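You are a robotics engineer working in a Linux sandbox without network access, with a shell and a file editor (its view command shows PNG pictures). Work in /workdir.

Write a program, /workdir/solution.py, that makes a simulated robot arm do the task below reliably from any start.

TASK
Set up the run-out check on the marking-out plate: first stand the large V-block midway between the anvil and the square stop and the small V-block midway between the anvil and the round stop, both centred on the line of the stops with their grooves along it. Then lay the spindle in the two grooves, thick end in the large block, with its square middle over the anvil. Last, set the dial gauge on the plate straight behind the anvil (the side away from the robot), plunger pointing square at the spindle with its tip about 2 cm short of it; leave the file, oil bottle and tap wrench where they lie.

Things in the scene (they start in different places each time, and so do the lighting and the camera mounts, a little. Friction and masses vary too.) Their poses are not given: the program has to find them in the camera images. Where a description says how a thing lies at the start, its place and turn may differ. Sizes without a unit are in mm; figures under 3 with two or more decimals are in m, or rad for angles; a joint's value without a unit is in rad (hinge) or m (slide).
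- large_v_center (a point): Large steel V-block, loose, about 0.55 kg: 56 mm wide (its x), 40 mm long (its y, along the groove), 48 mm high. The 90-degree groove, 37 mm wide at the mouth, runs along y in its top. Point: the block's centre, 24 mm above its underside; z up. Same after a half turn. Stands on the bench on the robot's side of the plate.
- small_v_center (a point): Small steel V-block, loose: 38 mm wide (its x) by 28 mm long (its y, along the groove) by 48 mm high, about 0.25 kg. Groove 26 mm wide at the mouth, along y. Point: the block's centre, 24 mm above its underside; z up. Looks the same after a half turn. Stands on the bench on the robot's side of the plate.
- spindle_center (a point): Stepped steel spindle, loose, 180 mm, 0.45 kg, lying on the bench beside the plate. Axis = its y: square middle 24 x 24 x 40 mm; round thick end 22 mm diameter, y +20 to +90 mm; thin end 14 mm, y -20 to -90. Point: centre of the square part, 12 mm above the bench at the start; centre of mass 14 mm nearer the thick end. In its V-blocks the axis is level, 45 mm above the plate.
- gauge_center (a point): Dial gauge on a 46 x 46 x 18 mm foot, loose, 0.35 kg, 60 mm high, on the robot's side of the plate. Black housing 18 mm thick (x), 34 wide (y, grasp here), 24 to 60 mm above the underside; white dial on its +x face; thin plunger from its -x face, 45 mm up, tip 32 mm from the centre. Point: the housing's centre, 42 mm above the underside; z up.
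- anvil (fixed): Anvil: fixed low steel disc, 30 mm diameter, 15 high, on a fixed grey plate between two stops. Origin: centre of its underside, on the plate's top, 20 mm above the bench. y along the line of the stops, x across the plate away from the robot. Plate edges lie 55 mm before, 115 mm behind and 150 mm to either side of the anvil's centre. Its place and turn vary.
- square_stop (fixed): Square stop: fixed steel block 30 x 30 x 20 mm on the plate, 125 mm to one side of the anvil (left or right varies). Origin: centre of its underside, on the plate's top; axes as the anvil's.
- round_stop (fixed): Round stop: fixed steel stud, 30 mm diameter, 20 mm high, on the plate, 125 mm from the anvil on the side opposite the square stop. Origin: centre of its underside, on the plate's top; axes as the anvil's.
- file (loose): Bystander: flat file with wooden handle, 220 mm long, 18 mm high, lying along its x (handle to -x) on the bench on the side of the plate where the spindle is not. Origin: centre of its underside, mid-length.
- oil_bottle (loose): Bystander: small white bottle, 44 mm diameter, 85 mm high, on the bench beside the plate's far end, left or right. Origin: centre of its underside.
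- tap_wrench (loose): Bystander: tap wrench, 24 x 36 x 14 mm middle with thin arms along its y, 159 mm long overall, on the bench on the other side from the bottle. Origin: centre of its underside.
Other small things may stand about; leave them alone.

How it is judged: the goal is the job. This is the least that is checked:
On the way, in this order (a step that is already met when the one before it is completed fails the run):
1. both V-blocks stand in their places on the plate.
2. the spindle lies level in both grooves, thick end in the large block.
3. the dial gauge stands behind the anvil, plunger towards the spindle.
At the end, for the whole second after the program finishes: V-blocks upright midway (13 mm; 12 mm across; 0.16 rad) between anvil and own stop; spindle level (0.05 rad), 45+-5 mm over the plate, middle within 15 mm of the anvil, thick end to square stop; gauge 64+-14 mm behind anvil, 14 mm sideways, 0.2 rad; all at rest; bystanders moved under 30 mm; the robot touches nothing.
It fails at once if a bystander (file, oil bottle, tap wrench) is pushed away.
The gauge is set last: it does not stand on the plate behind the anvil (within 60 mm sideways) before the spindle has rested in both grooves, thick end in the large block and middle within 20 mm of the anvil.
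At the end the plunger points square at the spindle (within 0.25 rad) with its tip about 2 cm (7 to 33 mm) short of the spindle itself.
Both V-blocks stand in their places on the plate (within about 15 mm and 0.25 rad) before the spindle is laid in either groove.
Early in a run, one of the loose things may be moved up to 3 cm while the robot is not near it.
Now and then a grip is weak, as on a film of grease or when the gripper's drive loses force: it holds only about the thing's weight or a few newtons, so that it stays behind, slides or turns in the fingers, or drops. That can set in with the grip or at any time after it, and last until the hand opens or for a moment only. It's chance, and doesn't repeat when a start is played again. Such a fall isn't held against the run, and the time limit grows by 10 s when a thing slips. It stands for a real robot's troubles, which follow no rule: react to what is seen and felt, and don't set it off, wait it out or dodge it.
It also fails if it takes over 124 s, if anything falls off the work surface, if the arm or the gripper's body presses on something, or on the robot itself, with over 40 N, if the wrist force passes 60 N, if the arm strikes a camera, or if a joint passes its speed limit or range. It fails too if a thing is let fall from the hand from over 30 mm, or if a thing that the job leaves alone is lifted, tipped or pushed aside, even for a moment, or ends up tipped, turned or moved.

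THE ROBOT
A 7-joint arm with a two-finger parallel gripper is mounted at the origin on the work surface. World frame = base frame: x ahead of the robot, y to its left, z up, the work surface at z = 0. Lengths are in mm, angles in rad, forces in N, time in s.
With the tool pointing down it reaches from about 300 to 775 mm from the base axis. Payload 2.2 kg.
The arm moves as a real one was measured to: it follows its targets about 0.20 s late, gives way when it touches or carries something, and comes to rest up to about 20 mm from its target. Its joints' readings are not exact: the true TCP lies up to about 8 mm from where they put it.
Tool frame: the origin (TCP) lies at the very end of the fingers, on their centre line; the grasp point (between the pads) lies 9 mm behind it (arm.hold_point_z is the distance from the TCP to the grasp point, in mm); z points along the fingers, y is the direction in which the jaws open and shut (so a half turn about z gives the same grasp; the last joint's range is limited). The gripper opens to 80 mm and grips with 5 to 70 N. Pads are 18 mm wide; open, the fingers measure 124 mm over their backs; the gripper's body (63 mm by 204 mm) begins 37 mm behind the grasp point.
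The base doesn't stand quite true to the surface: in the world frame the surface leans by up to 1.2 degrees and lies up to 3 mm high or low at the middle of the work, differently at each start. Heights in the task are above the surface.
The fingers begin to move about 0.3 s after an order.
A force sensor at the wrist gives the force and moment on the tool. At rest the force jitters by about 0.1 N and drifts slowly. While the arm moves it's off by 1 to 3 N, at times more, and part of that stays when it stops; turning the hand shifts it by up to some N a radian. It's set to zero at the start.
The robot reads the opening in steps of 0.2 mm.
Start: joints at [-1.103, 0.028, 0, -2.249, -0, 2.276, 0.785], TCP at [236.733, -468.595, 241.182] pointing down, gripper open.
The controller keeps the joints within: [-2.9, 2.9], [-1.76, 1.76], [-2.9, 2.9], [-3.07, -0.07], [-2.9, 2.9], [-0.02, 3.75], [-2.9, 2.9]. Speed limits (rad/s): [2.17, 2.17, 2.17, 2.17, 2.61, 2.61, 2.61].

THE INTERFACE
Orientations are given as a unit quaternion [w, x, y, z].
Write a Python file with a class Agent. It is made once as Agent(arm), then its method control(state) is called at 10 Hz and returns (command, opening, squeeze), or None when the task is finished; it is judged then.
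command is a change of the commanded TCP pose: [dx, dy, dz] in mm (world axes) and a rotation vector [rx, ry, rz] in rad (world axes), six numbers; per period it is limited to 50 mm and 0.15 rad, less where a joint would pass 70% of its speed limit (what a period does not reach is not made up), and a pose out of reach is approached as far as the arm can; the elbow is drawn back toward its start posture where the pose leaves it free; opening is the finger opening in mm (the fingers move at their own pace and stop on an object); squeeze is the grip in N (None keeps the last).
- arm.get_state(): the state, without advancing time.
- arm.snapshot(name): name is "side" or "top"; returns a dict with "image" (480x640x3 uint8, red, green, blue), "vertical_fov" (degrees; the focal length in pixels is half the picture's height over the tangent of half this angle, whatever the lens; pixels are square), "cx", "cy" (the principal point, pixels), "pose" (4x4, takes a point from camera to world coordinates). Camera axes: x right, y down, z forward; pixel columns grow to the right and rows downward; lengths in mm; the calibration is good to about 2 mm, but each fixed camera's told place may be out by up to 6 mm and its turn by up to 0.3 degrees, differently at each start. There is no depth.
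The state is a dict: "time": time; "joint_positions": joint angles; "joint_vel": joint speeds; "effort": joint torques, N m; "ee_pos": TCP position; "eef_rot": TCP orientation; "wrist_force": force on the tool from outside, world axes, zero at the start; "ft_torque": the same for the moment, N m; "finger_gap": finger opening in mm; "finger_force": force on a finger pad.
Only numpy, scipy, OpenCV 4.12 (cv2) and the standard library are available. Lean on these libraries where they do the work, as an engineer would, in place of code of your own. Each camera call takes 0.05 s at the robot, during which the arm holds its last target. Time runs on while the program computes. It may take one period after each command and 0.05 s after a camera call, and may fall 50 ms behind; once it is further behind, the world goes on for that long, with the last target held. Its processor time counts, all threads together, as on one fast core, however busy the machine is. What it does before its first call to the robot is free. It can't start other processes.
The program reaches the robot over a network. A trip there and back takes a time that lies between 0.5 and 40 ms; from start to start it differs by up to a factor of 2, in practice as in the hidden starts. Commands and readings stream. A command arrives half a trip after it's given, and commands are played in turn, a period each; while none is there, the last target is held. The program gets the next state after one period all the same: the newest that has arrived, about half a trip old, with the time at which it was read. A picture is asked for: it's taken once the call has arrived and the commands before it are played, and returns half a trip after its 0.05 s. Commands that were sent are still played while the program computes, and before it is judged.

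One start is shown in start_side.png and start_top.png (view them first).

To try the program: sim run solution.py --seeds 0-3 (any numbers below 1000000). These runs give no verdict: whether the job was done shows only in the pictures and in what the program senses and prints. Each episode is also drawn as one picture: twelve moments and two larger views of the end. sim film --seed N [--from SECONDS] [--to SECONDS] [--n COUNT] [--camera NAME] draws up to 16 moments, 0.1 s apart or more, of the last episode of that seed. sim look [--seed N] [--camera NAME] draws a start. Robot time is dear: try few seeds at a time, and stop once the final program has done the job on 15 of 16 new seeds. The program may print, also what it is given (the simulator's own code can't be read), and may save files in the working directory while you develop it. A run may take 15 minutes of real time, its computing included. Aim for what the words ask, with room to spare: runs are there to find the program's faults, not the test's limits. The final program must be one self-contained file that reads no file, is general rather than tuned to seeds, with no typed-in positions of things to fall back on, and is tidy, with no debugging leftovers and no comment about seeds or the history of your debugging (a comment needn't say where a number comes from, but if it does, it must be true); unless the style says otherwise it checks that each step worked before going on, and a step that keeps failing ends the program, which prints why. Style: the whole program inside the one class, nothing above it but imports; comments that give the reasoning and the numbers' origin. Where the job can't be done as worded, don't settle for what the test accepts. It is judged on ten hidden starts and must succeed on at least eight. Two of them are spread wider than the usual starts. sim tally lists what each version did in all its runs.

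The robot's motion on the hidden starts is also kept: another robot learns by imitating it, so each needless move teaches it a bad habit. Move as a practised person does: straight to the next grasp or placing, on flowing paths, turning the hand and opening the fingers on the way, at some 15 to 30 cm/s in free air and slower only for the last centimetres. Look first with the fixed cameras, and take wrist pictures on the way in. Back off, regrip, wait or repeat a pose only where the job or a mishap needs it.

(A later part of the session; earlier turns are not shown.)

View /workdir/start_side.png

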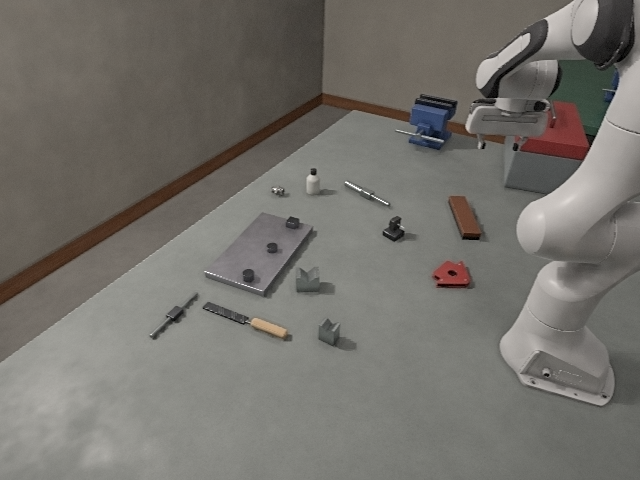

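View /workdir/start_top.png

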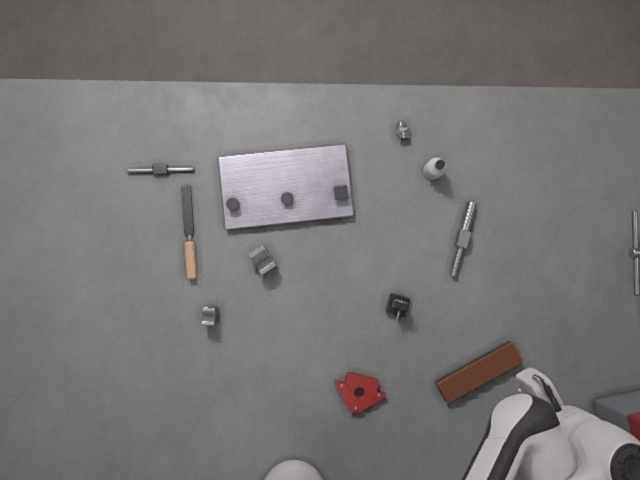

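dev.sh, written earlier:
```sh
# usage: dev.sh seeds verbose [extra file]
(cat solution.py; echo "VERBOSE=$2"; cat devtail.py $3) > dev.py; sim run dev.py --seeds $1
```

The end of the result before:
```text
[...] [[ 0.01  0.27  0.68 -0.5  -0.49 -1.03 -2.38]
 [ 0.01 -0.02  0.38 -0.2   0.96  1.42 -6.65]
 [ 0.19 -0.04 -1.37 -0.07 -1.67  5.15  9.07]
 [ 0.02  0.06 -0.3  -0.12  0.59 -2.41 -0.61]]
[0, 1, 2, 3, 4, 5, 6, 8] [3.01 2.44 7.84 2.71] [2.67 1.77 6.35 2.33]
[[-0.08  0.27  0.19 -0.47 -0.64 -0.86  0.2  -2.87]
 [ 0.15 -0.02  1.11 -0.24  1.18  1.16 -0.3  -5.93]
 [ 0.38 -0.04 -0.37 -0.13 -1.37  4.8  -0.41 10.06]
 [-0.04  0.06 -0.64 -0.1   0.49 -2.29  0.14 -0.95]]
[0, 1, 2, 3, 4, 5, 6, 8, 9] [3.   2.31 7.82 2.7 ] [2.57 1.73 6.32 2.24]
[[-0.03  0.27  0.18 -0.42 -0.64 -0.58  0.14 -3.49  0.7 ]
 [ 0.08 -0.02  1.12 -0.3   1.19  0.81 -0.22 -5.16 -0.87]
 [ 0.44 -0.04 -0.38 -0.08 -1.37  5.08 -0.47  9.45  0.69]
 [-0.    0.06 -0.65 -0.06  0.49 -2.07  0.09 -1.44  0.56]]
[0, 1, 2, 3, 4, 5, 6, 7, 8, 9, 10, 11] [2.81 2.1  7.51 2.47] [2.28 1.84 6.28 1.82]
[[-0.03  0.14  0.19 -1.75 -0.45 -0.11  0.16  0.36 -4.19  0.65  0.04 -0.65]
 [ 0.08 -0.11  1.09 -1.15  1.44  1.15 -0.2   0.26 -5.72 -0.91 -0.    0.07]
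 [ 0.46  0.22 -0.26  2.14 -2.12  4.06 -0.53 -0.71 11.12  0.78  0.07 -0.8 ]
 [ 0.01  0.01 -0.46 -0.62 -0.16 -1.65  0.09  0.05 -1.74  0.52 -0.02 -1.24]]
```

```bash
cd /workdir; cat > ga.py <<'E'
from rp import *
S=[]
for k in range(40):
    d=pickle.load(open('data/s%03d.pkl'%k,'rb')); A.things={}; A.side_fix=np.zeros(6); A.read(d['st']); arm.q=[(n,d[n],d['st']) for n in ('top','side')]; A.survey()
    for v in A.views: v.image=d[v.name]['image']; v.t=k
    S.append((A.views,A.things['gauge']))
def shape(p):
    return np.concatenate([A.prism(A.rectangle(0,0,p['f'],p['f']),'z',-30,p['fz']),A.prism(A.rectangle((p['x0']+p['x1'])/2,0,p['x1']-p['x0'],p['w']),'z',p['z0'],p['z1']),A.prism(A.circle(0,15,p['d'],12),'x',p['tip'],-9,p['st'])])
def ev(p,ret=False):
    A.shapes['g']=shape(p); F=[A.refine('g',V,A.best('g',V,t.pos,A.yawed([-.06,0,.06])@t.rot,A.grid(1.5,4))) for V,t in S]
    return F if ret else np.mean([f.score for f in F])
p=dict(f=46,fz=-12,x0=-9,x1=9,w=34,z0=-6,z1=30,d=5,tip=-32,st=3); b=ev(p); print(b)
for it in range(2):
  for k in list(p)[:-1]:
    for d in (-2,2,-1,1):
        q={**p,k:p[k]+d}; s=ev(q)
        if s>b+.001: b,p=s,q
  print(b,p)
F=ev(p,1)
print(np.array([(t.rot.T@(f.pos-t.pos))[:2] for f,(V,t) in zip(F,S)]).T.round(1))
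for i in (0,1): print(np.array([(f.rot.T@(A.refine('g',V[i:i+1],A.best('g',V[i:i+1],f.pos,f.rot[None],A.grid(1.5,4))).pos-f.pos))[:2] for f,(V,t) in zip(F,S)]).T.round(1))
save([tile(v,f.pos,20,8,[('g',f)] if i else [],2) for f,(V,t) in list(zip(F,S))[:12] if V[0].t in (0,1,3,5,6,10) for i in (0,1) for v in V],8)
E
OMP_NUM_THREADS=1 python3 ga.py
```

View /workdir/pics/t0.png

```text
0.4809842756134531
0.5196660530364725 {'f': 46, 'fz': -14, 'x0': -7, 'x1': 7, 'w': 31, 'z0': -3, 'z1': 28, 'd': 5, 'tip': -32, 'st': 3}
0.5196660530364725 {'f': 46, 'fz': -14, 'x0': -7, 'x1': 7, 'w': 31, 'z0': -3, 'z1': 28, 'd': 5, 'tip': -32, 'st': 3}
[[-0.5 -3.2  0.2  0.5  1.6 -0.4  0.5  0.4  0.5  0.6 -0.4 -1.6  0.   0.   0.8  1.   1.   0.1 -0.7  0.  -0.2  0.5  0.3  0.   0.   0.  -0.5 -0.2  0.2  0.4 -0.5 -0.5  0.9 -2.7 -0.5  0.   1.1 -0.5  0.
  -1.1]
 [ 0.1 -0.  -0.5  0.2 -0.3 -0.9  0.2 -1.1 -0.   0.3 -0.5  0.   0.   0.  -0.8  0.2 -0.2 -0.5 -1.4  0.  -0.5 -0.5 -0.6  0.  -0.5  0.   0.   1.2 -0.7  0.6 -0.1  0.1 -1.3  0.5 -0.4  0.  -0.2  1.7  0.
   0.2]]
[[ 0.6  0.5  0.   0.   0.   0.6  0.   0.1  0.5  0.   1.7  0.  -0.  -0.  -1.4 -0.1  1.   0.   0.1 -0.1 -0.9 -1.  -0.6  0.  -0.5 -2.2  0.  -1.1  0.5  0.  -0.1  1.1  0.   3.6 -0.5 -0.1 -1.1 -0.8 -0.1
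  -0.5]
 [ 0.4  0.2  0.   0.   0.   0.3  0.   0.5 -0.1  0.   1.8  0.   0.5  1.1 -0.5  0.5  0.3  0.   1.   0.5  0.5 -0.1  0.2  0.   0.   1.1  0.   0.   1.   0.   0.5  0.3  0.  -0.1  0.5  0.5  0.2 -0.8  1.
  -0.1]]
[[ 0.2 -0.6  0.  -0.5  0.7 -0.6  0.5 -0.6 -0.5  0.3 -0.9  0.7  1.1  0.   1.1 -0.4 -0.8 -1.6 -0.5  0.6  0.1  1.   0.8  0.4  0.   2.1  1.9  0.4  0.  -0.1  0.3 -0.  -0.2 -0.6  1.   0.7  1.5 -0.3  0.5
   0.5]
 [-1.6  0.3  0.  -0.3 -1.4 -0.3 -1.4 -0.8  0.1 -1.7 -1.1 -4.  -1.5  0.  -0.2 -3.  -1.9  0.3  0.1 -0.9 -2.2  0.1 -0.8  0.5  0.  -5.7 -1.6  0.9  0.   0.5 -1.5 -2.6  0.5 -1.7 -1.2 -0.8 -1.6  0.6 -0.
   0.1]]
```

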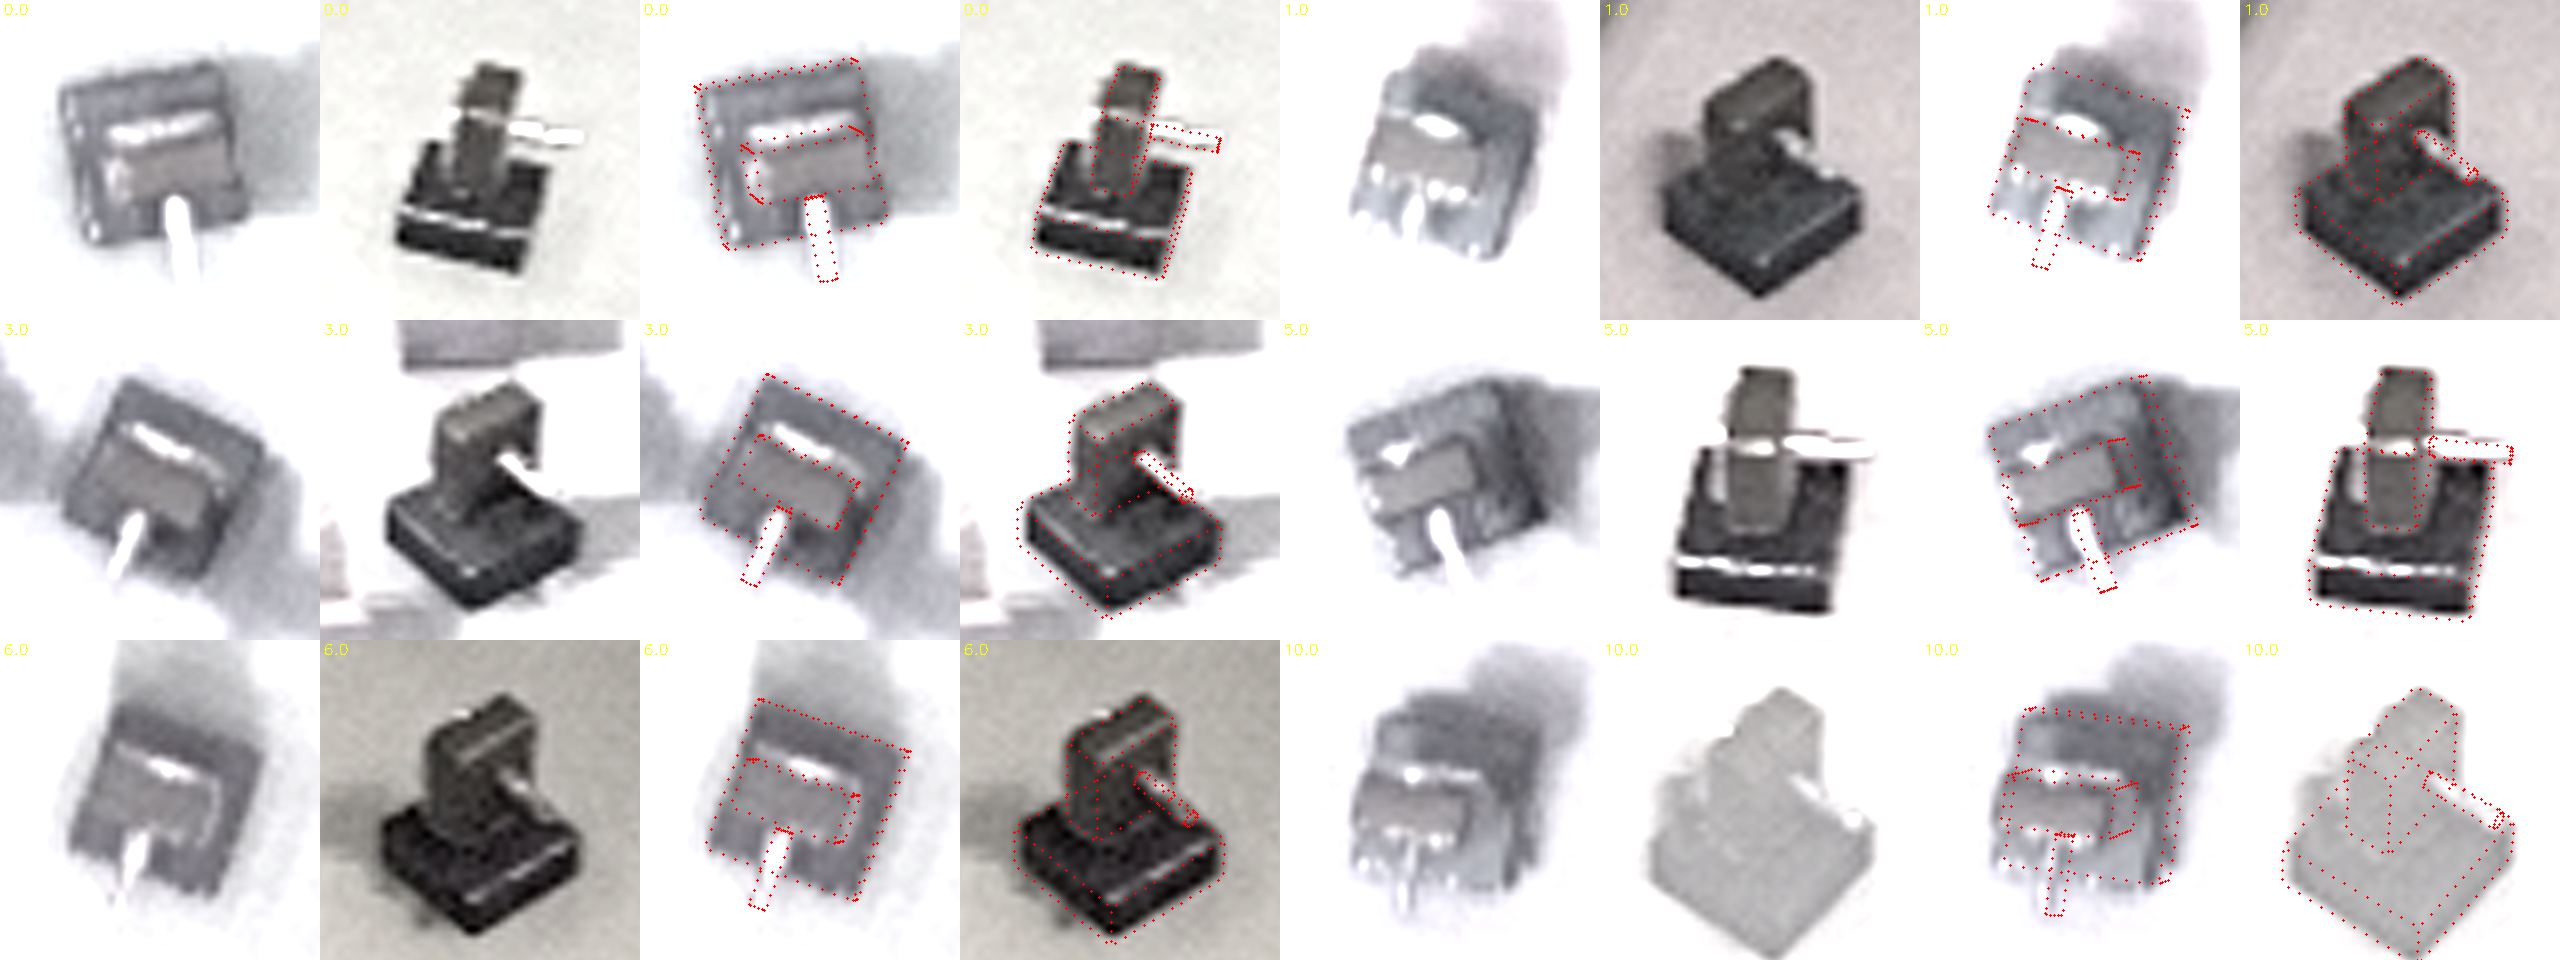

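```bash
cd /workdir; python3 - <<'E'
s=open('solution.py').read()
def rep(a,b):
    global s
    assert s.count(a)==1,(s.count(a),a)
    s=s.replace(a,b)
def between(a,b,new):
    global s
    i=s.index(a); j=s.index(b,i); s=s[:i]+new+s[j:]
between("    # Joint friction holds","    MATCH =",'''    # Joint friction and the load hold the hand back by up to 18 mm. Fitted to logged moves.
    # Rows: the hand's offset outward, upward, leftward (mm) and in tilt (rad). Columns: the step
    # outward and upward (mm per period); the last direction (+-1) of travel outward, upward,
    # outward-minus-upward and leftward; the load (N); 1.
    GIVE = np.array([[-0.51, 0.15, -0.9, 1.0, -4.2, 0.0, -0.6, -1.4],
                     [0.24, -0.39, -0.8, 0.1, 3.4, 0.0, -1.45, -1.3],
                     [0.0, 0.0, 0.0, 0.0, 0.0, -1.2, 0.0, -1.5],
                     [-0.0006, 0.0, -0.0039, -0.0095, -0.0038, 0.0, 0.002, 0.0137]])
    WEIGHT = {"large": 5.4, "small": 2.5, "spindle": 4.4, "gauge": 3.4}
    # The dark disc on top of the wrist, measured in the pictures: its radius, and its centre's
    # distance behind the TCP, outward from the tool's axis and to the left of it.
    DISC_RADIUS, DISC_BEHIND, DISC_OUTWARD, DISC_LEFT = 33.4, 291.0, 3.3, 2.2
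''')
rep("CREEP = 20.0","CREEP = 25.0")
rep("self.heading = np.zeros(3)      # last directions of travel (see FRICTION)","self.heading = np.zeros(4)      # last directions of travel (see GIVE)\n        self.load = 0.0")
between("    def friction(self","    # ------------------------------------------------------------------ finding things",'''    def give(self, wanted):
        bearing = np.arctan2(wanted[1], wanted[0])
        outward, leftward, _ = self.yawed(bearing)[0].T
        step, self.wanted = (wanted - self.wanted)[:3], wanted
        out, up = outward @ step, step[2]
        # The friction swings round over the first 8 mm after a reversal.
        moves = np.array([out, up, out - up, leftward @ step])
        self.heading += (np.sign(moves) - self.heading) * (1 - np.exp(-abs(moves) / 8))
        radial, height, sideways, tilt = self.GIVE @ np.r_[out, up, self.heading, self.load, 1]
        turn = wanted[3] - bearing
        return np.r_[radial * outward + sideways * leftward + (0, 0, height), 0, tilt * np.cos(turn), tilt * np.sin(turn)]

''')
rep("aim - self.friction(wanted)","aim - self.give(wanted)")
between("        pace = np.linalg.norm","        self.fix +=",'''        pace = (past[:, 1] - past[:, 3]) * [1, 1, 0.4, 100, 100, 100] / 0.2
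        self.trim += 0.3 / (1 + pace @ pace / 50 ** 2) * self.trim_gain * error
''')
rep('''Aim the arm off the path by as much as friction will hold it back. What offset remains
        (a load, mostly) is found''','''Aim the arm off the path by as much as it is known to give. What offset remains
        is found''')
rep('''        self.origin, self.wanted, self.strokes, self.trim_gain = pose.copy(), pose, [], np.zeros(6)''','''        self.origin, self.wanted, self.strokes, self.trim_gain = pose.copy(), pose, [], np.zeros(6)''')
# transfer
between("        if self.next_step() != step or (step","        # The jaws have",'''        if self.next_step() != step or (step != "small" and any(self.things[n].unseen for n in earlier)):
            for other in earlier:
                self.things[other].lost |= self.things[other].unseen
            yield from self.let_go(name, grip, "an earlier step needs another look")
            return
''')
between("        outcome = yield from self.carry","        thing.pos[2], thing.rot",'''        self.load = self.WEIGHT[name]
        outcome = yield from self.carry(name, grip, target, held)
        self.load, self.squeeze = 0.0, self.SQUEEZE
        thing.pos = self.pose[:3] + self.hand_rot(self.pose) @ inside
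        if outcome:
            thing.rot = self.yawed(self.pose[3] - grip.pick[3])[0] @ thing.rot
            thing.pos = self.resting(name, thing.pos, thing.rot).pos
            yield from self.let_go(name, grip, outcome)
            return
''')
rep('''                self.halt(self.pose)
                return "it slipped out''','''                self.halt(self.reference())
                return "it slipped out''')
between("            # Touch-down:","    def let_go",'''            # Touch-down: the weight comes off the wrist. 3.5 N is above the sensor's wander.
            support = self.state["wrist_force"][2] - hanging
            if support > 3.5 and name == "spindle" and height > 7 and support < 12:
                # One end is down early, so it has turned in the fingers or met a groove's flank:
                # a light grip lets it swing level while it is lowered.
                self.squeeze = 10.0
            elif support > 3.5:
                break
            if self.reference()[2] < target[2] - 18:
                self.halt(self.pose)
                return "no support was felt under it"
            if self.clock > down.end - 0.15:
                self.trim_gain[2] = 0
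                self.origin[2] -= 0.1 * self.CREEP
        self.halt(self.pose)
        return f"it touched down {height:.0f} mm too high" if height > 14 else None

''')
between("            if self.clock < down.start + 0.3 or len","                if np.linalg.norm(self.push()) > 25",'''            if self.clock < down.start + 0.2 or len(forces) < 5:
                forces.append(self.state["wrist_force"][2])
                hanging = np.median(forces[-5:])
''')
rep("        hanging = []\n","        forces = []\n")
# search
between("    def search(self)","    # ------------------------------------------------------------------ grips",'''    def search(self):
        """Find lost things again: from where the hand is if they are in plain view there, else
        after drawing it aside, and then in whatever way they lie."""
        self.trim_gain = np.ones(6)
        for _ in range(2):      # the hand comes to rest, and so does what fell
            yield
        yield from self.look()
        for name, thing in self.things.items():
            if thing.lost and not self.on_plate(thing.pos, 30):
                fit = self.find(name, self.views[1:], 1, upright=True)
                if fit.score > self.MATCH + 0.1:
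                    thing.pos, thing.rot, thing.lost, thing.unseen = fit.pos, fit.rot, False, False
        lost = [thing for thing in self.things.values() if thing.lost]
        if not lost:
            return
        spots = np.vstack([thing.pos + self.grid(30, 2) for thing in lost]
                          + [t.pos + self.grid(25, 1) for t in self.things.values() if self.on_plate(t.pos)])
        here = self.reference()
        options = [np.r_[here[:2] + shift[:2], 150, here[3], 0, 0] for shift in self.grid(60, 5)]
        options = [p for p in options if 330 < np.hypot(*p[:2]) < 720 and abs(self.last_joint(p)) < 2.75]
        vantage = min(options, key=lambda p: np.linalg.norm(p[:2] - here[:2])
                      + 1500 * sum(self.hidden(view, spots, p).mean() for view in self.views))
        _, down = self.travel(vantage, self.hand_points(self.opening))
        while self.clock < down.end + 0.1:
            yield
        yield from self.look()
        for name, thing in self.things.items():
            if thing.lost:
                fit = self.find(name, self.views, 1)
                if fit.score < self.MATCH:
                    fit = self.find(name, self.views, 3)
                if fit.score < self.TRACE + 0.05:
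                    raise RuntimeError(f"{name} cannot be found again")
                thing.pos, thing.rot, thing.lost, thing.unseen = fit.pos, fit.rot, False, False
        yield

''')
rep("if name != skip and not thing.lost:","if name != skip:")
rep("    # The top picture is redrawn","    TRACE = 0.2         # a thing on the shiny plate can be this faint, and bare bench scores less\n    # The top picture is redrawn")
between("            near = self.refine(name","    def settle(",'''            fit = self.refine(name, views, thing)
            if fit.score < self.MATCH + 0.1:      # moved by up to 30 mm, perhaps
                rots = self.yawed(np.arange(-4, 5) * 0.08) @ thing.rot
                wide = self.refine(name, views, self.best(name, views, thing.pos, rots, self.grid(3.5, 10), True))
                if wide.score > max(self.MATCH, fit.score + 0.07):
                    thing.pos, thing.rot, thing.unseen = wide.pos, wide.rot, False
                    continue
            # A faint fit shows that the thing is there, but only a clear one from above says where.
            from_above = views[0].name == "top"
            if fit.score > self.MATCH + 0.06 and from_above:
                thing.pos, thing.rot = fit.pos, fit.rot
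            if fit.score > self.TRACE:
                thing.unseen &= not from_above and fit.score < self.MATCH
            elif from_above and name != "bottle":
                thing.lost = True

    def find(self, name, views, reach, upright=False):
        """Search tile by tile round where a thing was lost, in the ways it can lie."""
        thing = self.things[name]
        known = [(self.plate_shape if n == "plate" else n, t) for n, t in self.things.items() if not t.lost]
        rest = [self.without(view, known) for view in views]
        # Turns about x and y; a toppled gauge leans on its housing or its plunger.
        ways = {"spindle": [(0, 0)], "gauge": [(0, 0), (0, 1.85), (0, -1.3), (1.7, 0), (-1.7, 0)]}.get(
            name, [(0, 0), (np.pi / 2, 0), (0, np.pi / 2), (np.pi, 0)])
        fits = []
        for k, way in enumerate(Rotation.from_euler("xy", ways[:1] if upright else ways).as_matrix()):
            rots = self.yawed(np.arange(24) * np.pi / 12 if k else self.turns(name)) @ way
            for tile in self.grid(42, reach):
                centre = self.resting(name, thing.pos + tile, way).pos
                shifts = self.grid(4.2, 5)
                shifts[:, 2] = self.floor(centre + shifts) - self.floor(centre)
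                # The spindle may lie across things at any height, which only the top view forgives.
                fits.append(self.best(name, rest[:1] if name == "spindle" else rest, centre, rots, shifts, True))
        fits = sorted(fits, key=lambda fit: -fit.score)[:4]
        if name == "spindle" and not upright:
            fits.append(self.goal(name))
        fit = max((self.settle(name, views, fit, upright) for fit in fits), key=lambda fit: fit.score)
        if name == "spindle":
            # It hardly ever tumbles end over end, so the way it pointed before counts too.
            fit.rot = self.thick_end_ahead(views, fit, fit.rot[:, 1] @ thing.rot[:, 1])
        return fit

''')
rep('''    def settle(self, name, views, fit):''','''    def settle(self, name, views, fit, upright):''')
rep('''self.grid(2, 2), True))
        ray =''','''self.grid(2, 2), True))
        if upright:
            return flat
        ray =''')
rep("def thick_end_ahead(self, views, fit):","def thick_end_ahead(self, views, fit, vote=0.0):")
rep("axis, vote = fit.rot[:, 1], 0.0","axis = fit.rot[:, 1]")
rep('''        spindle_laid = self.in_place("spindle")
''','''        spindle = self.things["spindle"]
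        covered = ("large", "small") if self.in_place("spindle") else ()
''')
rep('''if name in (skip, "plate") or thing.lost or (spindle_laid and name in ("large", "small")):''','''if name in (skip, "plate", *covered) or thing.lost:''')
rep('''        spindle = self.things["spindle"]
''','')
between("        disc = top.hand[:3]","        fit = self.refine(\"disc\"",'''        arm = self.yawed(np.arctan2(top.hand[1], top.hand[0]))[0]
        rot = self.hand_rot(top.hand)
        disc = top.hand[:3] - self.DISC_BEHIND * rot[:, 2] + arm @ (self.DISC_OUTWARD, self.DISC_LEFT, 0)
''')
rep('''disc, fit.rot[None], self.grid(1.5, 12)''','''disc, rot[None], self.grid(1.5, 12)''')
between("            gap = self.state[\"finger_gap\"] / 2","        self.pose = self.reported + self.hand_fix(self.reported)\n\n    def hidden",'''            gap = self.state["finger_gap"] / 2      # the pads' size is as they show in the pictures
            self.shapes["pads"] = np.concatenate([self.prism(self.rectangle(0, y, 14.5, 7), "z", -17, -1, 3)
                                                  for y in (gap + 3.6, -gap - 3.6)])
            shifts = np.array([(-sight[1] * a, sight[0] * a, z) for a in range(-6, 7) for z in np.arange(-14, 14.1, 0.7)])
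            fit = self.best("pads", [side], tcp, rot[None], shifts)
            if fit.score > self.MATCH + 0.06:
                self.height_fixes.append(self.hand_fix(side.hand)[2] + fit.pos[2] - tcp[2])
''')
between("            # The plunger's thickness","            \"bottle\": [prism",'''            # The gauge's edges are rounded; these sizes, and the bottle's, fit the pictures best.
            "gauge": [prism(rectangle(0, 0, 46, 46), "z", -30, -14), prism(rectangle(0, 0, 14, 31), "z", -3, 28),
                      prism(circle(0, 15, 5, 12), "x", -32, -9, 3)],
''')
rep("min(1, self.SHOT_AGE / max","min(1, 0.05 / max")
rep("    SHOT_AGE = 0.05\n\n","")
open('solution.py','w').write(s)
s=open('devtail.py').read()
s=s.replace("def find(s,name):\n        f=super().find(name)","def find(s,name,*a,**k):\n        f=super().find(name,*a,**k)").replace("s.say('! found',name,","s.say('! found',name,len(a[0]),a[1],").replace("s.state['wrist_force'])); return r","s.state['wrist_force'],s.load)); return r")
s=s.replace("if t.lost: s.say","if t.lost and n in s.last: s.say")
open('devtail.py','w').write(s)
E
bash dev.sh 0-3 1 > o1; cut -c1-240 o1 | grep -v -E "travel|  grip"
```

```text
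seed 0: ran (36.55 s, 1.93 s of it while the program computed)
  peaks (forces smoothed over 0.04 s; joint_speed as a share of its limit): {'wrist_N': 7.97, 'joint_speed': 0.64}
  printed:
    Done: blocks, spindle and gauge were each seen in place.
    LOG 9 slow steps [(0.0, 1.03), (33.1, 0.84)]
    0.1 survey {'plate': ([670.0, -108.0], -0.2), 'spindle': ([570.0, -412.0], -1.38), 'large': ([515.0, 30.0], 2.73), 'gauge': ([384.0, -230.0], 0.17), 'bottle': ([742.0, 288.0], 0.15), 'small': ([381.0, 203.0], 0.46)} [-8.6 13.4]
    3.5 look at [458. -72. 233.] v [144. 222. -44.] fix [2.9 2.1] [] {'disc': ('t', 0.89), 'spindle': ('t', 0.59), 'large': ('ts', 0.6), 'gauge': ('s', 0.55), 'bottle': ('ts', 0.65), 'small': ('ts', 0.5)}
    5.0 look at [516.  30.  29.] v [5. 0. 1.] fix [3.4 1.6] [] {'disc': ('t', 0.94), 'pads': (0.22, array([ -2.6,  -1.4, -10.5])), 'spindle': ('t', 0.59), 'gauge': ('ts', 0.53), 'bottle': ('ts', 0.66), 'small': ('s', 0.5)}
    5.0 ! moved small [ 8.4 13.5  0. ] ('s', 0.5)
    5.4 held large gap 55.7 off [ 2.5 -0.2 -0.1]
    7.2 down [-3.2 -2.4  2.1] gap 55.7
    7.5 look at [ 655. -171.   47.] v [-0. -1. -0.] fix [2.8 1.2] [] {'disc': ('t', 0.93), 'pads': (0.24, array([-3.5, -2. , -5.6])), 'spindle': ('ts', 0.49), 'gauge': ('ts', 0.37), 'bottle': ('ts', 0.66), 'small': ('ts', 0.54)}
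    9.6 look at [454. 118.  87.] v [-141.  186.    5.] fix [3.3 1.6] [-2.1] {'disc': ('t', 0.93), 'pads': (0.58, array([-0.9, -0.5, -2.1])), 'spindle': ('t', 0.6), 'large': ('t', 0.56), 'gauge': ('ts', 0.52), 'bottle': ('ts', 0.66), 'small'
    11.2 look at [392. 219.  33.] v [-0. -0. -1.] fix [3.8 2.6] [-0.7] {'disc': ('t', 0.89), 'pads': (0.53, array([-1.8, -0.9,  1.4])), 'spindle': ('ts', 0.5), 'large': ('t', 0.56), 'gauge': ('t', 0.58), 'bottle': ('ts', 0.66)}
    11.6 held small gap 37.9 off [ 1.5  1.3 -0.2]
    14.6 down [ 1.1 -0.7  3.2] gap 37.9
    14.9 look at [684. -47.  50.] v [-0.  0. -0.] fix [3.6 1.4] [] {'disc': ('t', 0.94), 'pads': (0.25, array([ 3.3,  2.3, -4.2])), 'spindle': ('ts', 0.5), 'large': ('t', 0.47), 'gauge': ('ts', 0.53), 'bottle': ('ts', 0.65)}
    16.6 look at [ 612. -278.   92.] v [ -71. -241.    2.] fix [4.  3.8] [] {'disc': ('t', 0.94), 'spindle': ('ts', 0.49), 'large': ('s', 0.45), 'gauge': ('ts', 0.35), 'bottle': ('ts', 0.66), 'small': ('ts', 0.39)}
    18.2 look at [ 581. -411.    3.] v [-2. -2. -2.] fix [2.8 0.4] [] {'disc': ('t', 0.85), 'large': ('ts', 0.5), 'gauge': ('s', 0.57), 'bottle': ('ts', 0.66), 'small': ('ts', 0.37)}
    18.6 held spindle gap 23.6 off [ 1.8 -2.6 -0.1]
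    22.2 down [2.4 1.  0.8] gap 23.6
    22.5 look at [ 668. -117.   59.] v [ 2. -0. -0.] fix [3.2 1.5] [] {'disc': ('t', 0.93), 'pads': (0.18, array([ 3.4,  2.1, -4.2])), 'gauge': ('ts', 0.53), 'bottle': ('ts', 0.65)}
    24.4 look at [ 502. -183.  101.] v [-193.  -65.    7.] fix [2.7 2.1] [-2.1] {'disc': ('t', 0.95), 'pads': (0.45, array([ 1.8,  0.8, -0.7])), 'spindle': ('ts', 0.38), 'gauge': ('ts', 0.45), 'bottle': ('ts', 0.66)}
    24.4 ! moved spindle [0.9 8.1 0. ] ('ts', 0.38)
    26.3 look at [ 385. -233.   32.] v [-1. -3.  0.] fix [2.7 1.6] [] {'disc': ('t', 0.91), 'spindle': ('ts', 0.39), 'bottle': ('ts', 0.66)}
    26.7 held gauge gap 33.7 off [ 0.7 -2.3 -0.8]
    29.6 down [ 1.2 -0.3  2.7] gap 33.7
    29.9 look at [ 734. -121.   53.] v [ 0.  0. -0.] fix [3.7 1. ] [] {'disc': ('t', 0.9), 'pads': (0.21, array([0.8, 0.6, 0.7])), 'spindle': ('s', 0.36), 'bottle': ('ts', 0.66)}
    31.2 look at [ 731. -121.  146.] v [-20.   3. -26.] fix [3.9 0.4] [] {'disc': ('t', 0.89), 'pads': (0.27, array([1.6, 1.1, 0.7])), 'spindle': ('s', 0.4), 'gauge': ('s', 0.35), 'bottle': ('ts', 0.66)}
    31.6 look at [ 730. -120.  145.] v [ 0.  1. -0.] fix [3.7 0.9] [] {'disc': ('t', 0.89), 'pads': (0.31, array([0.8, 0.6, 0. ])), 'spindle': ('s', 0.39), 'bottle': ('ts', 0.66)}
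    33.1 look at [ 551. -181.  148.] v [ 1.  1. -2.] fix [2.8 2. ] [] {'disc': ('t', 0.94), 'spindle': ('ts', 0.4), 'bottle': ('ts', 0.66)}
    33.1 ! found gauge 2 1 0.4 [ 730.9 -115.6   49.3] up [0.0, 0.0, 1.0]
    35.2 look at [ 548. -179.  243.] v [-5.  3. -6.] fix [2.3 1.6] [] {'disc': ('t', 0.94), 'spindle': ('ts', 0.41), 'gauge': ('ts', 0.4), 'bottle': ('ts', 0.66)}
    END large [-3.2 -0.3] 0.00 | small [ 1.2 -0.5] 0.00 | spindle [0.  9.5] -0.12 | gauge [-2.6  4.2] -0.09
seed 1: ran (33.63 s, 1.92 s of it while the program computed)
  peaks (forces smoothed over 0.04 s; joint_speed as a share of its limit): {'wrist_N': 6.81, 'joint_speed': 0.6}
  printed:
    Done: blocks, spindle and gauge were each seen in place.
    LOG 7 slow steps [(0.0, 0.9), (30.1, 0.78)]
    0.1 survey {'plate': ([654.0, 111.0], 0.18), 'spindle': ([580.0, 389.0], -1.34), 'large': ([369.0, -237.0], 0.25), 'gauge': ([519.0, 98.0], -0.32), 'bottle': ([737.0, -374.0], -0.02), 'small': ([374.0, 210.0], 0.36)} [-16.6   4.2]
    1.9 look at [ 309. -330.  232.] v [161. 267. -60.] fix [-3.5  9. ] [-1.4] {'disc': ('t', 0.84), 'pads': (0.54, array([ 2. ,  0.3, -1.4])), 'spindle': ('ts', 0.47), 'large': ('ts', 0.51), 'gauge': ('ts', 0.46), 'bottle': ('ts', 0.71), 's
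    3.6 look at [ 370. -238.   29.] v [-1. -1. -1.] fix [-4.5  9. ] [-1.4] {'disc': ('t', 0.93), 'pads': (0.52, array([ 2.9,  0.7, -0. ])), 'spindle': ('ts', 0.46), 'gauge': ('ts', 0.46), 'bottle': ('ts', 0.72), 'small': ('ts', 0.54)}
    4.0 held large gap 55.7 off [ 0.3 -0.5 -0.7]
    7.6 down [ 0.3 -1.  -2.1] gap 55.7
    7.9 look at [643. 170.  43.] v [1. 0. 0.] fix [-5.8  7.5] [] {'disc': ('t', 0.9), 'pads': (0.33, array([ 1.5,  1.3, -0.7])), 'spindle': ('ts', 0.48), 'gauge': ('ts', 0.46), 'bottle': ('t', 0.79), 'small': ('s', 0.52)}
    9.2 look at [491. 193.  95.] v [-268.   31.   18.] fix [-5.6  7.6] [-0.7] {'disc': ('t', 0.91), 'pads': (0.46, array([0. , 0. , 0.7])), 'spindle': ('ts', 0.46), 'large': ('ts', 0.34), 'gauge': ('t', 0.45), 'bottle': ('t', 0.78), 'small'
    10.7 look at [374. 210.  31.] v [-0.  0. -0.] fix [-5.4  6.9] [1.4] {'disc': ('t', 0.9), 'pads': (0.53, array([0. , 0. , 2.8])), 'spindle': ('ts', 0.47), 'large': ('ts', 0.42), 'gauge': ('ts', 0.31), 'bottle': ('ts', 0.73)}
    11.1 held small gap 37.7 off [ 0.8 -0.3  0. ]
    13.9 down [ 1.9 -0.4  0.9] gap 37.7
    14.2 look at [667.  48.  47.] v [0. 0. 0.] fix [-6.1  7.6] [] {'disc': ('t', 0.92), 'pads': (0.34, array([ 2.4,  1.8, -2.1])), 'spindle': ('ts', 0.47), 'large': ('s', 0.37), 'gauge': ('s', 0.49), 'bottle': ('t', 0.79)}
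    16.0 look at [611. 278.  88.] v [-55. 256.  -4.] fix [-5.7  7.5] [-1.8] {'disc': ('t', 0.86), 'pads': (0.56, array([-0.7, -0.7, -0.7])), 'spindle': ('s', 0.39), 'gauge': ('ts', 0.46), 'bottle': ('t', 0.79), 'small': ('t', 0.36)}
    17.6 look at [593. 395.   7.] v [-1.  3. -3.] fix [-4.2  9.5] [] {'disc': ('t', 0.83), 'large': ('t', 0.39), 'gauge': ('t', 0.42), 'bottle': ('ts', 0.44), 'small': ('t', 0.5)}
    17.6 ! moved small [-1.8  3.8  0. ] ('t', 0.5)
    17.9 held spindle gap 23.6 off [ 4.5  2.1 -1.4]
    20.9 down [-0.9 -1.3  1.7] gap 23.6
    21.1 look at [653. 124.  59.] v [ 1. -0. -0.] fix [-5.3  7.6] [] {'disc': ('t', 0.93), 'pads': (0.37, array([ 0. ,  0. , -0.7])), 'gauge': ('ts', 0.44), 'bottle': ('t', 0.79)}
    21.5 look at [653. 124.  60.] v [2. 3. 8.] fix [-6.1  7.6] [] {'disc': ('t', 0.9), 'pads': (0.34, array([-2.3, -1.9, -2.1])), 'gauge': ('ts', 0.44), 'bottle': ('t', 0.79)}
    23.7 look at [520.  98.  34.] v [ 1. -1. -1.] fix [-5.6  8.1] [] {'disc': ('t', 0.93), 'pads': (0.34, array([-0.9, -0.5,  0.7])), 'spindle': ('ts', 0.42), 'bottle': ('t', 0.78)}
    23.7 ! moved spindle [-3.5 11.4  0. ] ('ts', 0.42)
    24.1 held gauge gap 33.7 off [ 1.2 -0.6 -0.1]
    26.4 down [ 0.8 -0.5 -0. ] gap 33.7
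    26.7 look at [721. 122.  51.] v [1. 0. 0.] fix [-5.7  7.2] [] {'disc': ('t', 0.87), 'spindle': ('s', 0.35), 'bottle': ('t', 0.79)}
    28.0 look at [717. 121. 145.] v [-20.  -5. -26.] fix [-5.7  7.1] [] {'disc': ('t', 0.86), 'spindle': ('s', 0.28), 'gauge': ('s', 0.36), 'bottle': ('t', 0.8)}
    28.4 look at [716. 121. 143.] v [-0.  1. -0.] fix [-5.7  7.8] [] {'disc': ('t', 0.86), 'spindle': ('s', 0.27), 'bottle': ('t', 0.8)}
    30.2 look at [538.   4. 148.] v [ 3.  1. -1.] fix [-5.6  7.7] [] {'disc': ('t', 0.94), 'spindle': ('ts', 0.37), 'bottle': ('t', 0.76)}
    30.2 ! found gauge 2 1 0.46 [718.7 127.4  49. ] up [0.0, 0.0, 1.0]
    32.2 look at [535.   1. 242.] v [-6.  0. -5.] fix [-6.1  6.8] [] {'disc': ('t', 0.93), 'spindle': ('ts', 0.37), 'gauge': ('ts', 0.46), 'bottle': ('t', 0.77)}
    END large [ 0.1 -1. ] 0.00 | small [0.7 3.3] -0.03 | spindle [-1.4 10.7] 0.06 | gauge [2.2 5. ] -0.02
seed 2: ran (34.99 s, 2.06 s of it while the program computed)
  peaks (forces smoothed over 0.04 s; joint_speed as a share of its limit): {'wrist_N': 5.87, 'joint_speed': 0.59}
  printed:
    Done: blocks, spindle and gauge were each seen in place.
    LOG 10 slow steps [(0.0, 1.28), (31.7, 0.75)]
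    0.1 survey {'plate': ([702.0, -68.0], -0.17), 'spindle': ([617.0, -362.0], -1.36), 'large': ([569.0, -127.0], 0.18), 'gauge': ([414.0, 187.0], -0.37), 'small': ([444.0, 111.0], 3.01)} [2.1 8.6]
    3.2 look at [ 476. -222.  229.] v [209. 186. -73.] fix [2.1 1. ] [-0.] {'disc': ('t', 0.9), 'pads': (0.57, array([ 3.8,  1.4, -0. ])), 'spindle': ('ts', 0.43), 'large': ('ts', 0.44), 'gauge': ('ts', 0.43), 'small': ('ts', 0.44)}
    3.2 ! moved spindle [10.5 26.8  0. ] ('ts', 0.43)
    4.7 look at [ 575. -127.   25.] v [ 6. -2.  3.] fix [4.7 1.5] [] {'disc': ('t', 0.87), 'pads': (0.34, array([2.7, 1.4, 2.1])), 'spindle': ('t', 0.56), 'gauge': ('ts', 0.44), 'small': ('ts', 0.45)}
    5.1 held large gap 55.7 off [ 4.8 -0.2 -0.5]
    6.7 down [ 1.5 -1.6  0.7] gap 55.7
    7.0 look at [ 693. -133.   46.] v [ 0. -0.  0.] fix [5.1 1. ] [] {'disc': ('t', 0.91), 'pads': (0.27, array([-1.7, -1.1, -4.9])), 'spindle': ('ts', 0.42), 'gauge': ('ts', 0.46), 'small': ('ts', 0.46)}
    8.7 look at [531.  25.  90.] v [-243.  214.   12.] fix [4.7 0.4] [2.8] {'disc': ('t', 0.93), 'pads': (0.43, array([2.6, 1.5, 2.8])), 'spindle': ('t', 0.56), 'large': ('t', 0.29), 'gauge': ('ts', 0.44), 'small': ('s', 0.42)}
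    10.2 look at [444. 113.  25.] v [0. 1. 0.] fix [4.2 1.1] [-1.4] {'disc': ('t', 0.85), 'pads': (0.42, array([ 1.8,  0.9, -2.8])), 'spindle': ('t', 0.56), 'large': ('ts', 0.34), 'gauge': ('s', 0.52)}
    10.6 held small gap 37.7 off [ 0.4  0.9 -1.5]
    12.9 down [ 0.1 -1.5 -0.1] gap 37.7
    13.2 look at [713.  -7.  45.] v [-0. -0. -0.] fix [4.8 1.5] [] {'disc': ('t', 0.87), 'pads': (0.33, array([3.9, 3.1, 1.4])), 'spindle': ('ts', 0.42), 'large': ('t', 0.43), 'gauge': ('ts', 0.48)}
    15.1 look at [ 663. -201.   86.] v [ -49. -173.    5.] fix [4.9 2.1] [-0.] {'disc': ('t', 0.9), 'pads': (0.5, array([ 3.5,  2. , -0. ])), 'spindle': ('ts', 0.43), 'large': ('s', 0.31), 'gauge': ('ts', 0.45), 'small': ('ts', 0.36)}
    17.0 look at [ 639. -335.    3.] v [ 0.  1. -2.] fix [5.3 0.3] [] {'disc': ('t', 0.86), 'large': ('ts', 0.3), 'gauge': ('ts', 0.47), 'small': ('ts', 0.37)}
    17.4 held spindle gap 23.6 off [ 2.8 -3.1 -0.8]
    20.6 down [-0.7  0.3  2.9] gap 23.6
    20.9 look at [701. -79.  61.] v [1. 2. 0.] fix [4.4 0.7] [] {'disc': ('t', 0.86), 'pads': (0.27, array([-0.8, -0.6, -5.6])), 'gauge': ('ts', 0.46)}
    22.6 look at [509.  98. 104.] v [-201.  163.    9.] fix [ 6.6 -1.5] [-2.1] {'disc': ('t', 0.92), 'pads': (0.57, array([ 1.7,  1. , -2.1])), 'spindle': ('t', 0.45), 'gauge': ('s', 0.46)}
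    22.6 ! moved spindle [-3.  10.9  0. ] ('t', 0.45)
    24.2 look at [415. 187.  33.] v [ 0. -0. -1.] fix [3.9 1. ] [] {'disc': ('t', 0.87), 'pads': (0.28, array([-1.8, -0.9, -3.5])), 'spindle': ('ts', 0.37)}
    24.6 held gauge gap 33.7 off [ 1.1 -0.1 -0.8]
    28.0 down [ 2.1 -0.8 -0.4] gap 33.7
    28.3 look at [769. -81.  51.] v [0. 0. 0.] fix [4.8 0. ] [] {'disc': ('t', 0.88), 'pads': (0.29, array([1.6, 1.2, 2.8])), 'spindle': ('s', 0.44)}
    29.6 look at [767. -81. 144.] v [-18.   2. -26.] fix [ 6.3 -0.1] [] {'disc': ('t', 0.86), 'pads': (0.37, array([ 2.4,  1.8, -0.7])), 'spindle': ('s', 0.36), 'gauge': ('s', 0.29)}
    30.1 look at [766. -80. 143.] v [ 0.  1. -0.] fix [ 6.3 -0.1] [] {'disc': ('t', 0.85), 'pads': (0.35, array([ 2.4,  1.8, -1.4])), 'spindle': ('s', 0.41)}
    31.8 look at [ 586. -199.  147.] v [ 2. -1. -1.] fix [3.6 1.3] [] {'disc': ('t', 0.87), 'spindle': ('ts', 0.37)}
    31.8 ! found gauge 2 1 0.4 [768.7 -74.2  50.1] up [0.0, 0.0, 1.0]
    33.6 look at [ 584. -197.  243.] v [-6.  2. -9.] fix [3.6 1.4] [] {'disc': ('t', 0.87), 'spindle': ('ts', 0.36), 'gauge': ('ts', 0.4)}
    END large [ 1.8 -1.3] 0.00 | small [ 0.3 -1.5] 0.00 | spindle [-4.4 10.5] 0.04 | gauge [3.2 5.3] -0.01
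seed 3: ran (30.4 s, 0.9 s of it while the program computed)
  peaks (forces smoothed over 0.04 s; joint_speed as a share of its limit): {'wrist_N': 11.22, 'joint_speed': 0.59}
  printed:
    small: it slipped out of the fingers; looking again.
    Done: blocks, spindle and gauge were each seen in place.
    LOG 8 slow steps [(0.0, 1.14)]
    0.1 survey {'plate': ([621.0, 92.0], 0.03), 'spindle': ([414.0, 365.0], -1.77), 'large': ([472.0, 82.0], 2.24), 'gauge': ([445.0, -4.0], -0.45), 'bottle': ([743.0, -312.0], 0.05), 'small': ([500.0, -94.0], 0.57)} [ 8.4 -8.7]
    3.3 look at [416. -40. 235.] v [103. 199. -26.] fix [-2.9 -1. ] [] {'disc': ('t', 0.85), 'spindle': ('ts', 0.45), 'large': ('ts', 0.6), 'gauge': ('ts', 0.52), 'bottle': ('ts', 0.65), 'small': ('ts', 0.52)}
    4.9 look at [475.  81.  25.] v [3. 1. 0.] fix [-0.4 -2.5] [] {'disc': ('t', 0.94), 'spindle': ('ts', 0.45), 'gauge': ('t', 0.56), 'bottle': ('t', 0.71), 'small': ('t', 0.46)}
    5.3 held large gap 55.7 off [ 4.3 -1.1 -0.6]
    7.1 down [-2.4 -1.   2.1] gap 55.7
    7.5 look at [623.  31.  48.] v [ 1. -2.  0.] fix [ 0.3 -2.4] [] {'disc': ('t', 0.93), 'pads': (0.32, array([-4.8, -3.5, -2.1])), 'spindle': ('ts', 0.45), 'gauge': ('ts', 0.31), 'bottle': ('t', 0.71), 'small': ('ts', 0.4)}
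    8.3 look at [601.  16.  95.] v [-170. -118.   30.] fix [ 0.2 -1.9] [] {'disc': ('t', 0.93), 'pads': (0.34, array([-0.8, -0.6,  3.5])), 'spindle': ('ts', 0.46), 'large': ('s', 0.48), 'gauge': ('ts', 0.4), 'bottle': ('t', 0.71), 'small': 
    9.9 look at [502. -94.  30.] v [-0. -0. -1.] fix [-0.2 -2.3] [3.5] {'disc': ('t', 0.95), 'pads': (0.58, array([0. , 0. , 3.5])), 'spindle': ('ts', 0.46), 'large': ('ts', 0.43), 'gauge': ('s', 0.5), 'bottle': ('ts', 0.61)}
    10.4 held small gap 37.7 off [ 1.8 -0.2  2.9]
    10.9 ! it slipped out of the fingers [-112.6 -246.5   15.4] gap 22.4
    10.9 ! letgo small it slipped out of the fingers
    12.1 look at [507. -69. 107.] v [ -6.  -1. -12.] fix [-1.2 -1.7] [2.1] {'disc': ('t', 0.94), 'pads': (0.6, array([ 0.9,  0.5, -1.4])), 'spindle': ('ts', 0.46), 'large': ('ts', 0.43), 'gauge': ('s', 0.5), 'bottle': ('t', 0.71)}
    12.1 ! found small 1 1 0.59 [501.6 -93.2  24.6] up [0.0, 0.0, 1.0]
    12.3 look at [506. -70. 105.] v [ -5. -24.  -4.] fix [-0.8 -1.9] [2.1] {'disc': ('t', 0.94), 'pads': (0.57, array([ 0.9,  0.5, -0.7])), 'spindle': ('ts', 0.45), 'large': ('ts', 0.43), 'gauge': ('s', 0.51), 'bottle': ('t', 0.71), 'small'
    13.4 look at [505. -93.  20.] v [17. -3.  9.] fix [-1.  -2.1] [2.1] {'disc': ('t', 0.94), 'pads': (0.57, array([ 0.9,  0.4, -0. ])), 'spindle': ('ts', 0.44), 'large': ('ts', 0.45), 'gauge': ('s', 0.5), 'bottle': ('ts', 0.63)}
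    13.8 held small gap 37.9 off [ 4.7 -0.5 -6.5]
    15.7 down [-3.7  0.7  5.1] gap 37.9
    16.0 look at [618. 152.  44.] v [1. 1. 1.] fix [-0.3 -2.2] [] {'disc': ('t', 0.87), 'pads': (0.3, array([ 0.,  0., -0.])), 'spindle': ('ts', 0.45), 'large': ('t', 0.5), 'gauge': ('ts', 0.52), 'bottle': ('t', 0.7)}
    17.4 look at [509. 264.  85.] v [-159.  166.    8.] fix [ 1.6 -4.3] [-0.7] {'disc': ('t', 0.86), 'pads': (0.61, array([-2.3, -1.9, -2.8])), 'spindle': ('s', 0.39), 'large': ('t', 0.51), 'gauge': ('ts', 0.55), 'bottle': ('t', 0.71), 'sma
    18.9 look at [424. 363.   2.] v [-1.  1. -2.] fix [-0.2 -2.9] [] {'disc': ('t', 0.85), 'pads': (0.27, array([-4.6, -3.8, -7. ])), 'large': ('ts', 0.48), 'gauge': ('t', 0.6), 'bottle': ('ts', 0.64), 'small': ('t', 0.45)}
    19.3 held spindle gap 23.8 off [ 0.8  0.4 -0.2]
    22.2 down [ 1.9  0.6 -0.8] gap 23.8
    22.5 look at [621.  83.  58.] v [ 1.  0. -0.] fix [-0.6 -2.3] [] {'disc': ('t', 0.93), 'pads': (0.26, array([-4.7, -3.7, -7. ])), 'gauge': ('ts', 0.52), 'bottle': ('t', 0.71)}
    23.5 look at [562.  56. 103.] v [-160.  -81.  -12.] fix [-0.8 -1.8] [] {'disc': ('t', 0.93), 'pads': (0.39, array([ 0. ,  0. , -1.4])), 'spindle': ('s', 0.33), 'gauge': ('ts', 0.57), 'bottle': ('t', 0.71)}
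    25.2 look at [446.  -2.  32.] v [-0.  0. -0.] fix [-0.6 -2.7] [] {'disc': ('t', 0.94), 'pads': (0.34, array([-0.9, -0.4,  0.7])), 'spindle': ('ts', 0.37), 'bottle': ('ts', 0.65)}
    25.6 held gauge gap 33.7 off [0.9 1.  0.9]
    27.5 down [-2.1  1.1  4.3] gap 33.7
    27.8 look at [680.  95.  58.] v [-0. -0. -0.] fix [ 0.2 -2.4] [] {'disc': ('t', 0.86), 'pads': (0.36, array([ 3.8,  3.3, -4.2])), 'spindle': ('s', 0.38), 'bottle': ('t', 0.71)}
    29.1 look at [675.  95. 151.] v [-19.  -4. -21.] fix [ 0.2 -1.3] [] {'disc': ('t', 0.85), 'pads': (0.34, array([-1.5, -1.3, -1.4])), 'spindle': ('s', 0.39), 'gauge': ('s', 0.41), 'bottle': ('ts', 0.64)}
    END large [-2.9  0.9] 0.02 | small [-8.5 -3.4] 0.03 | spindle [-1.3  0.5] 0.01 | gauge [-7.8  1.2] 0.00
seed 0 drawn, picture: /workdir/pics/film_52_0.png
seed 1 drawn, picture: /workdir/pics/film_52_1.png
seed 2 drawn, picture: /workdir/pics/film_52_2.png
seed 3 drawn, picture: /workdir/pics/film_52_3.png
4 run
```

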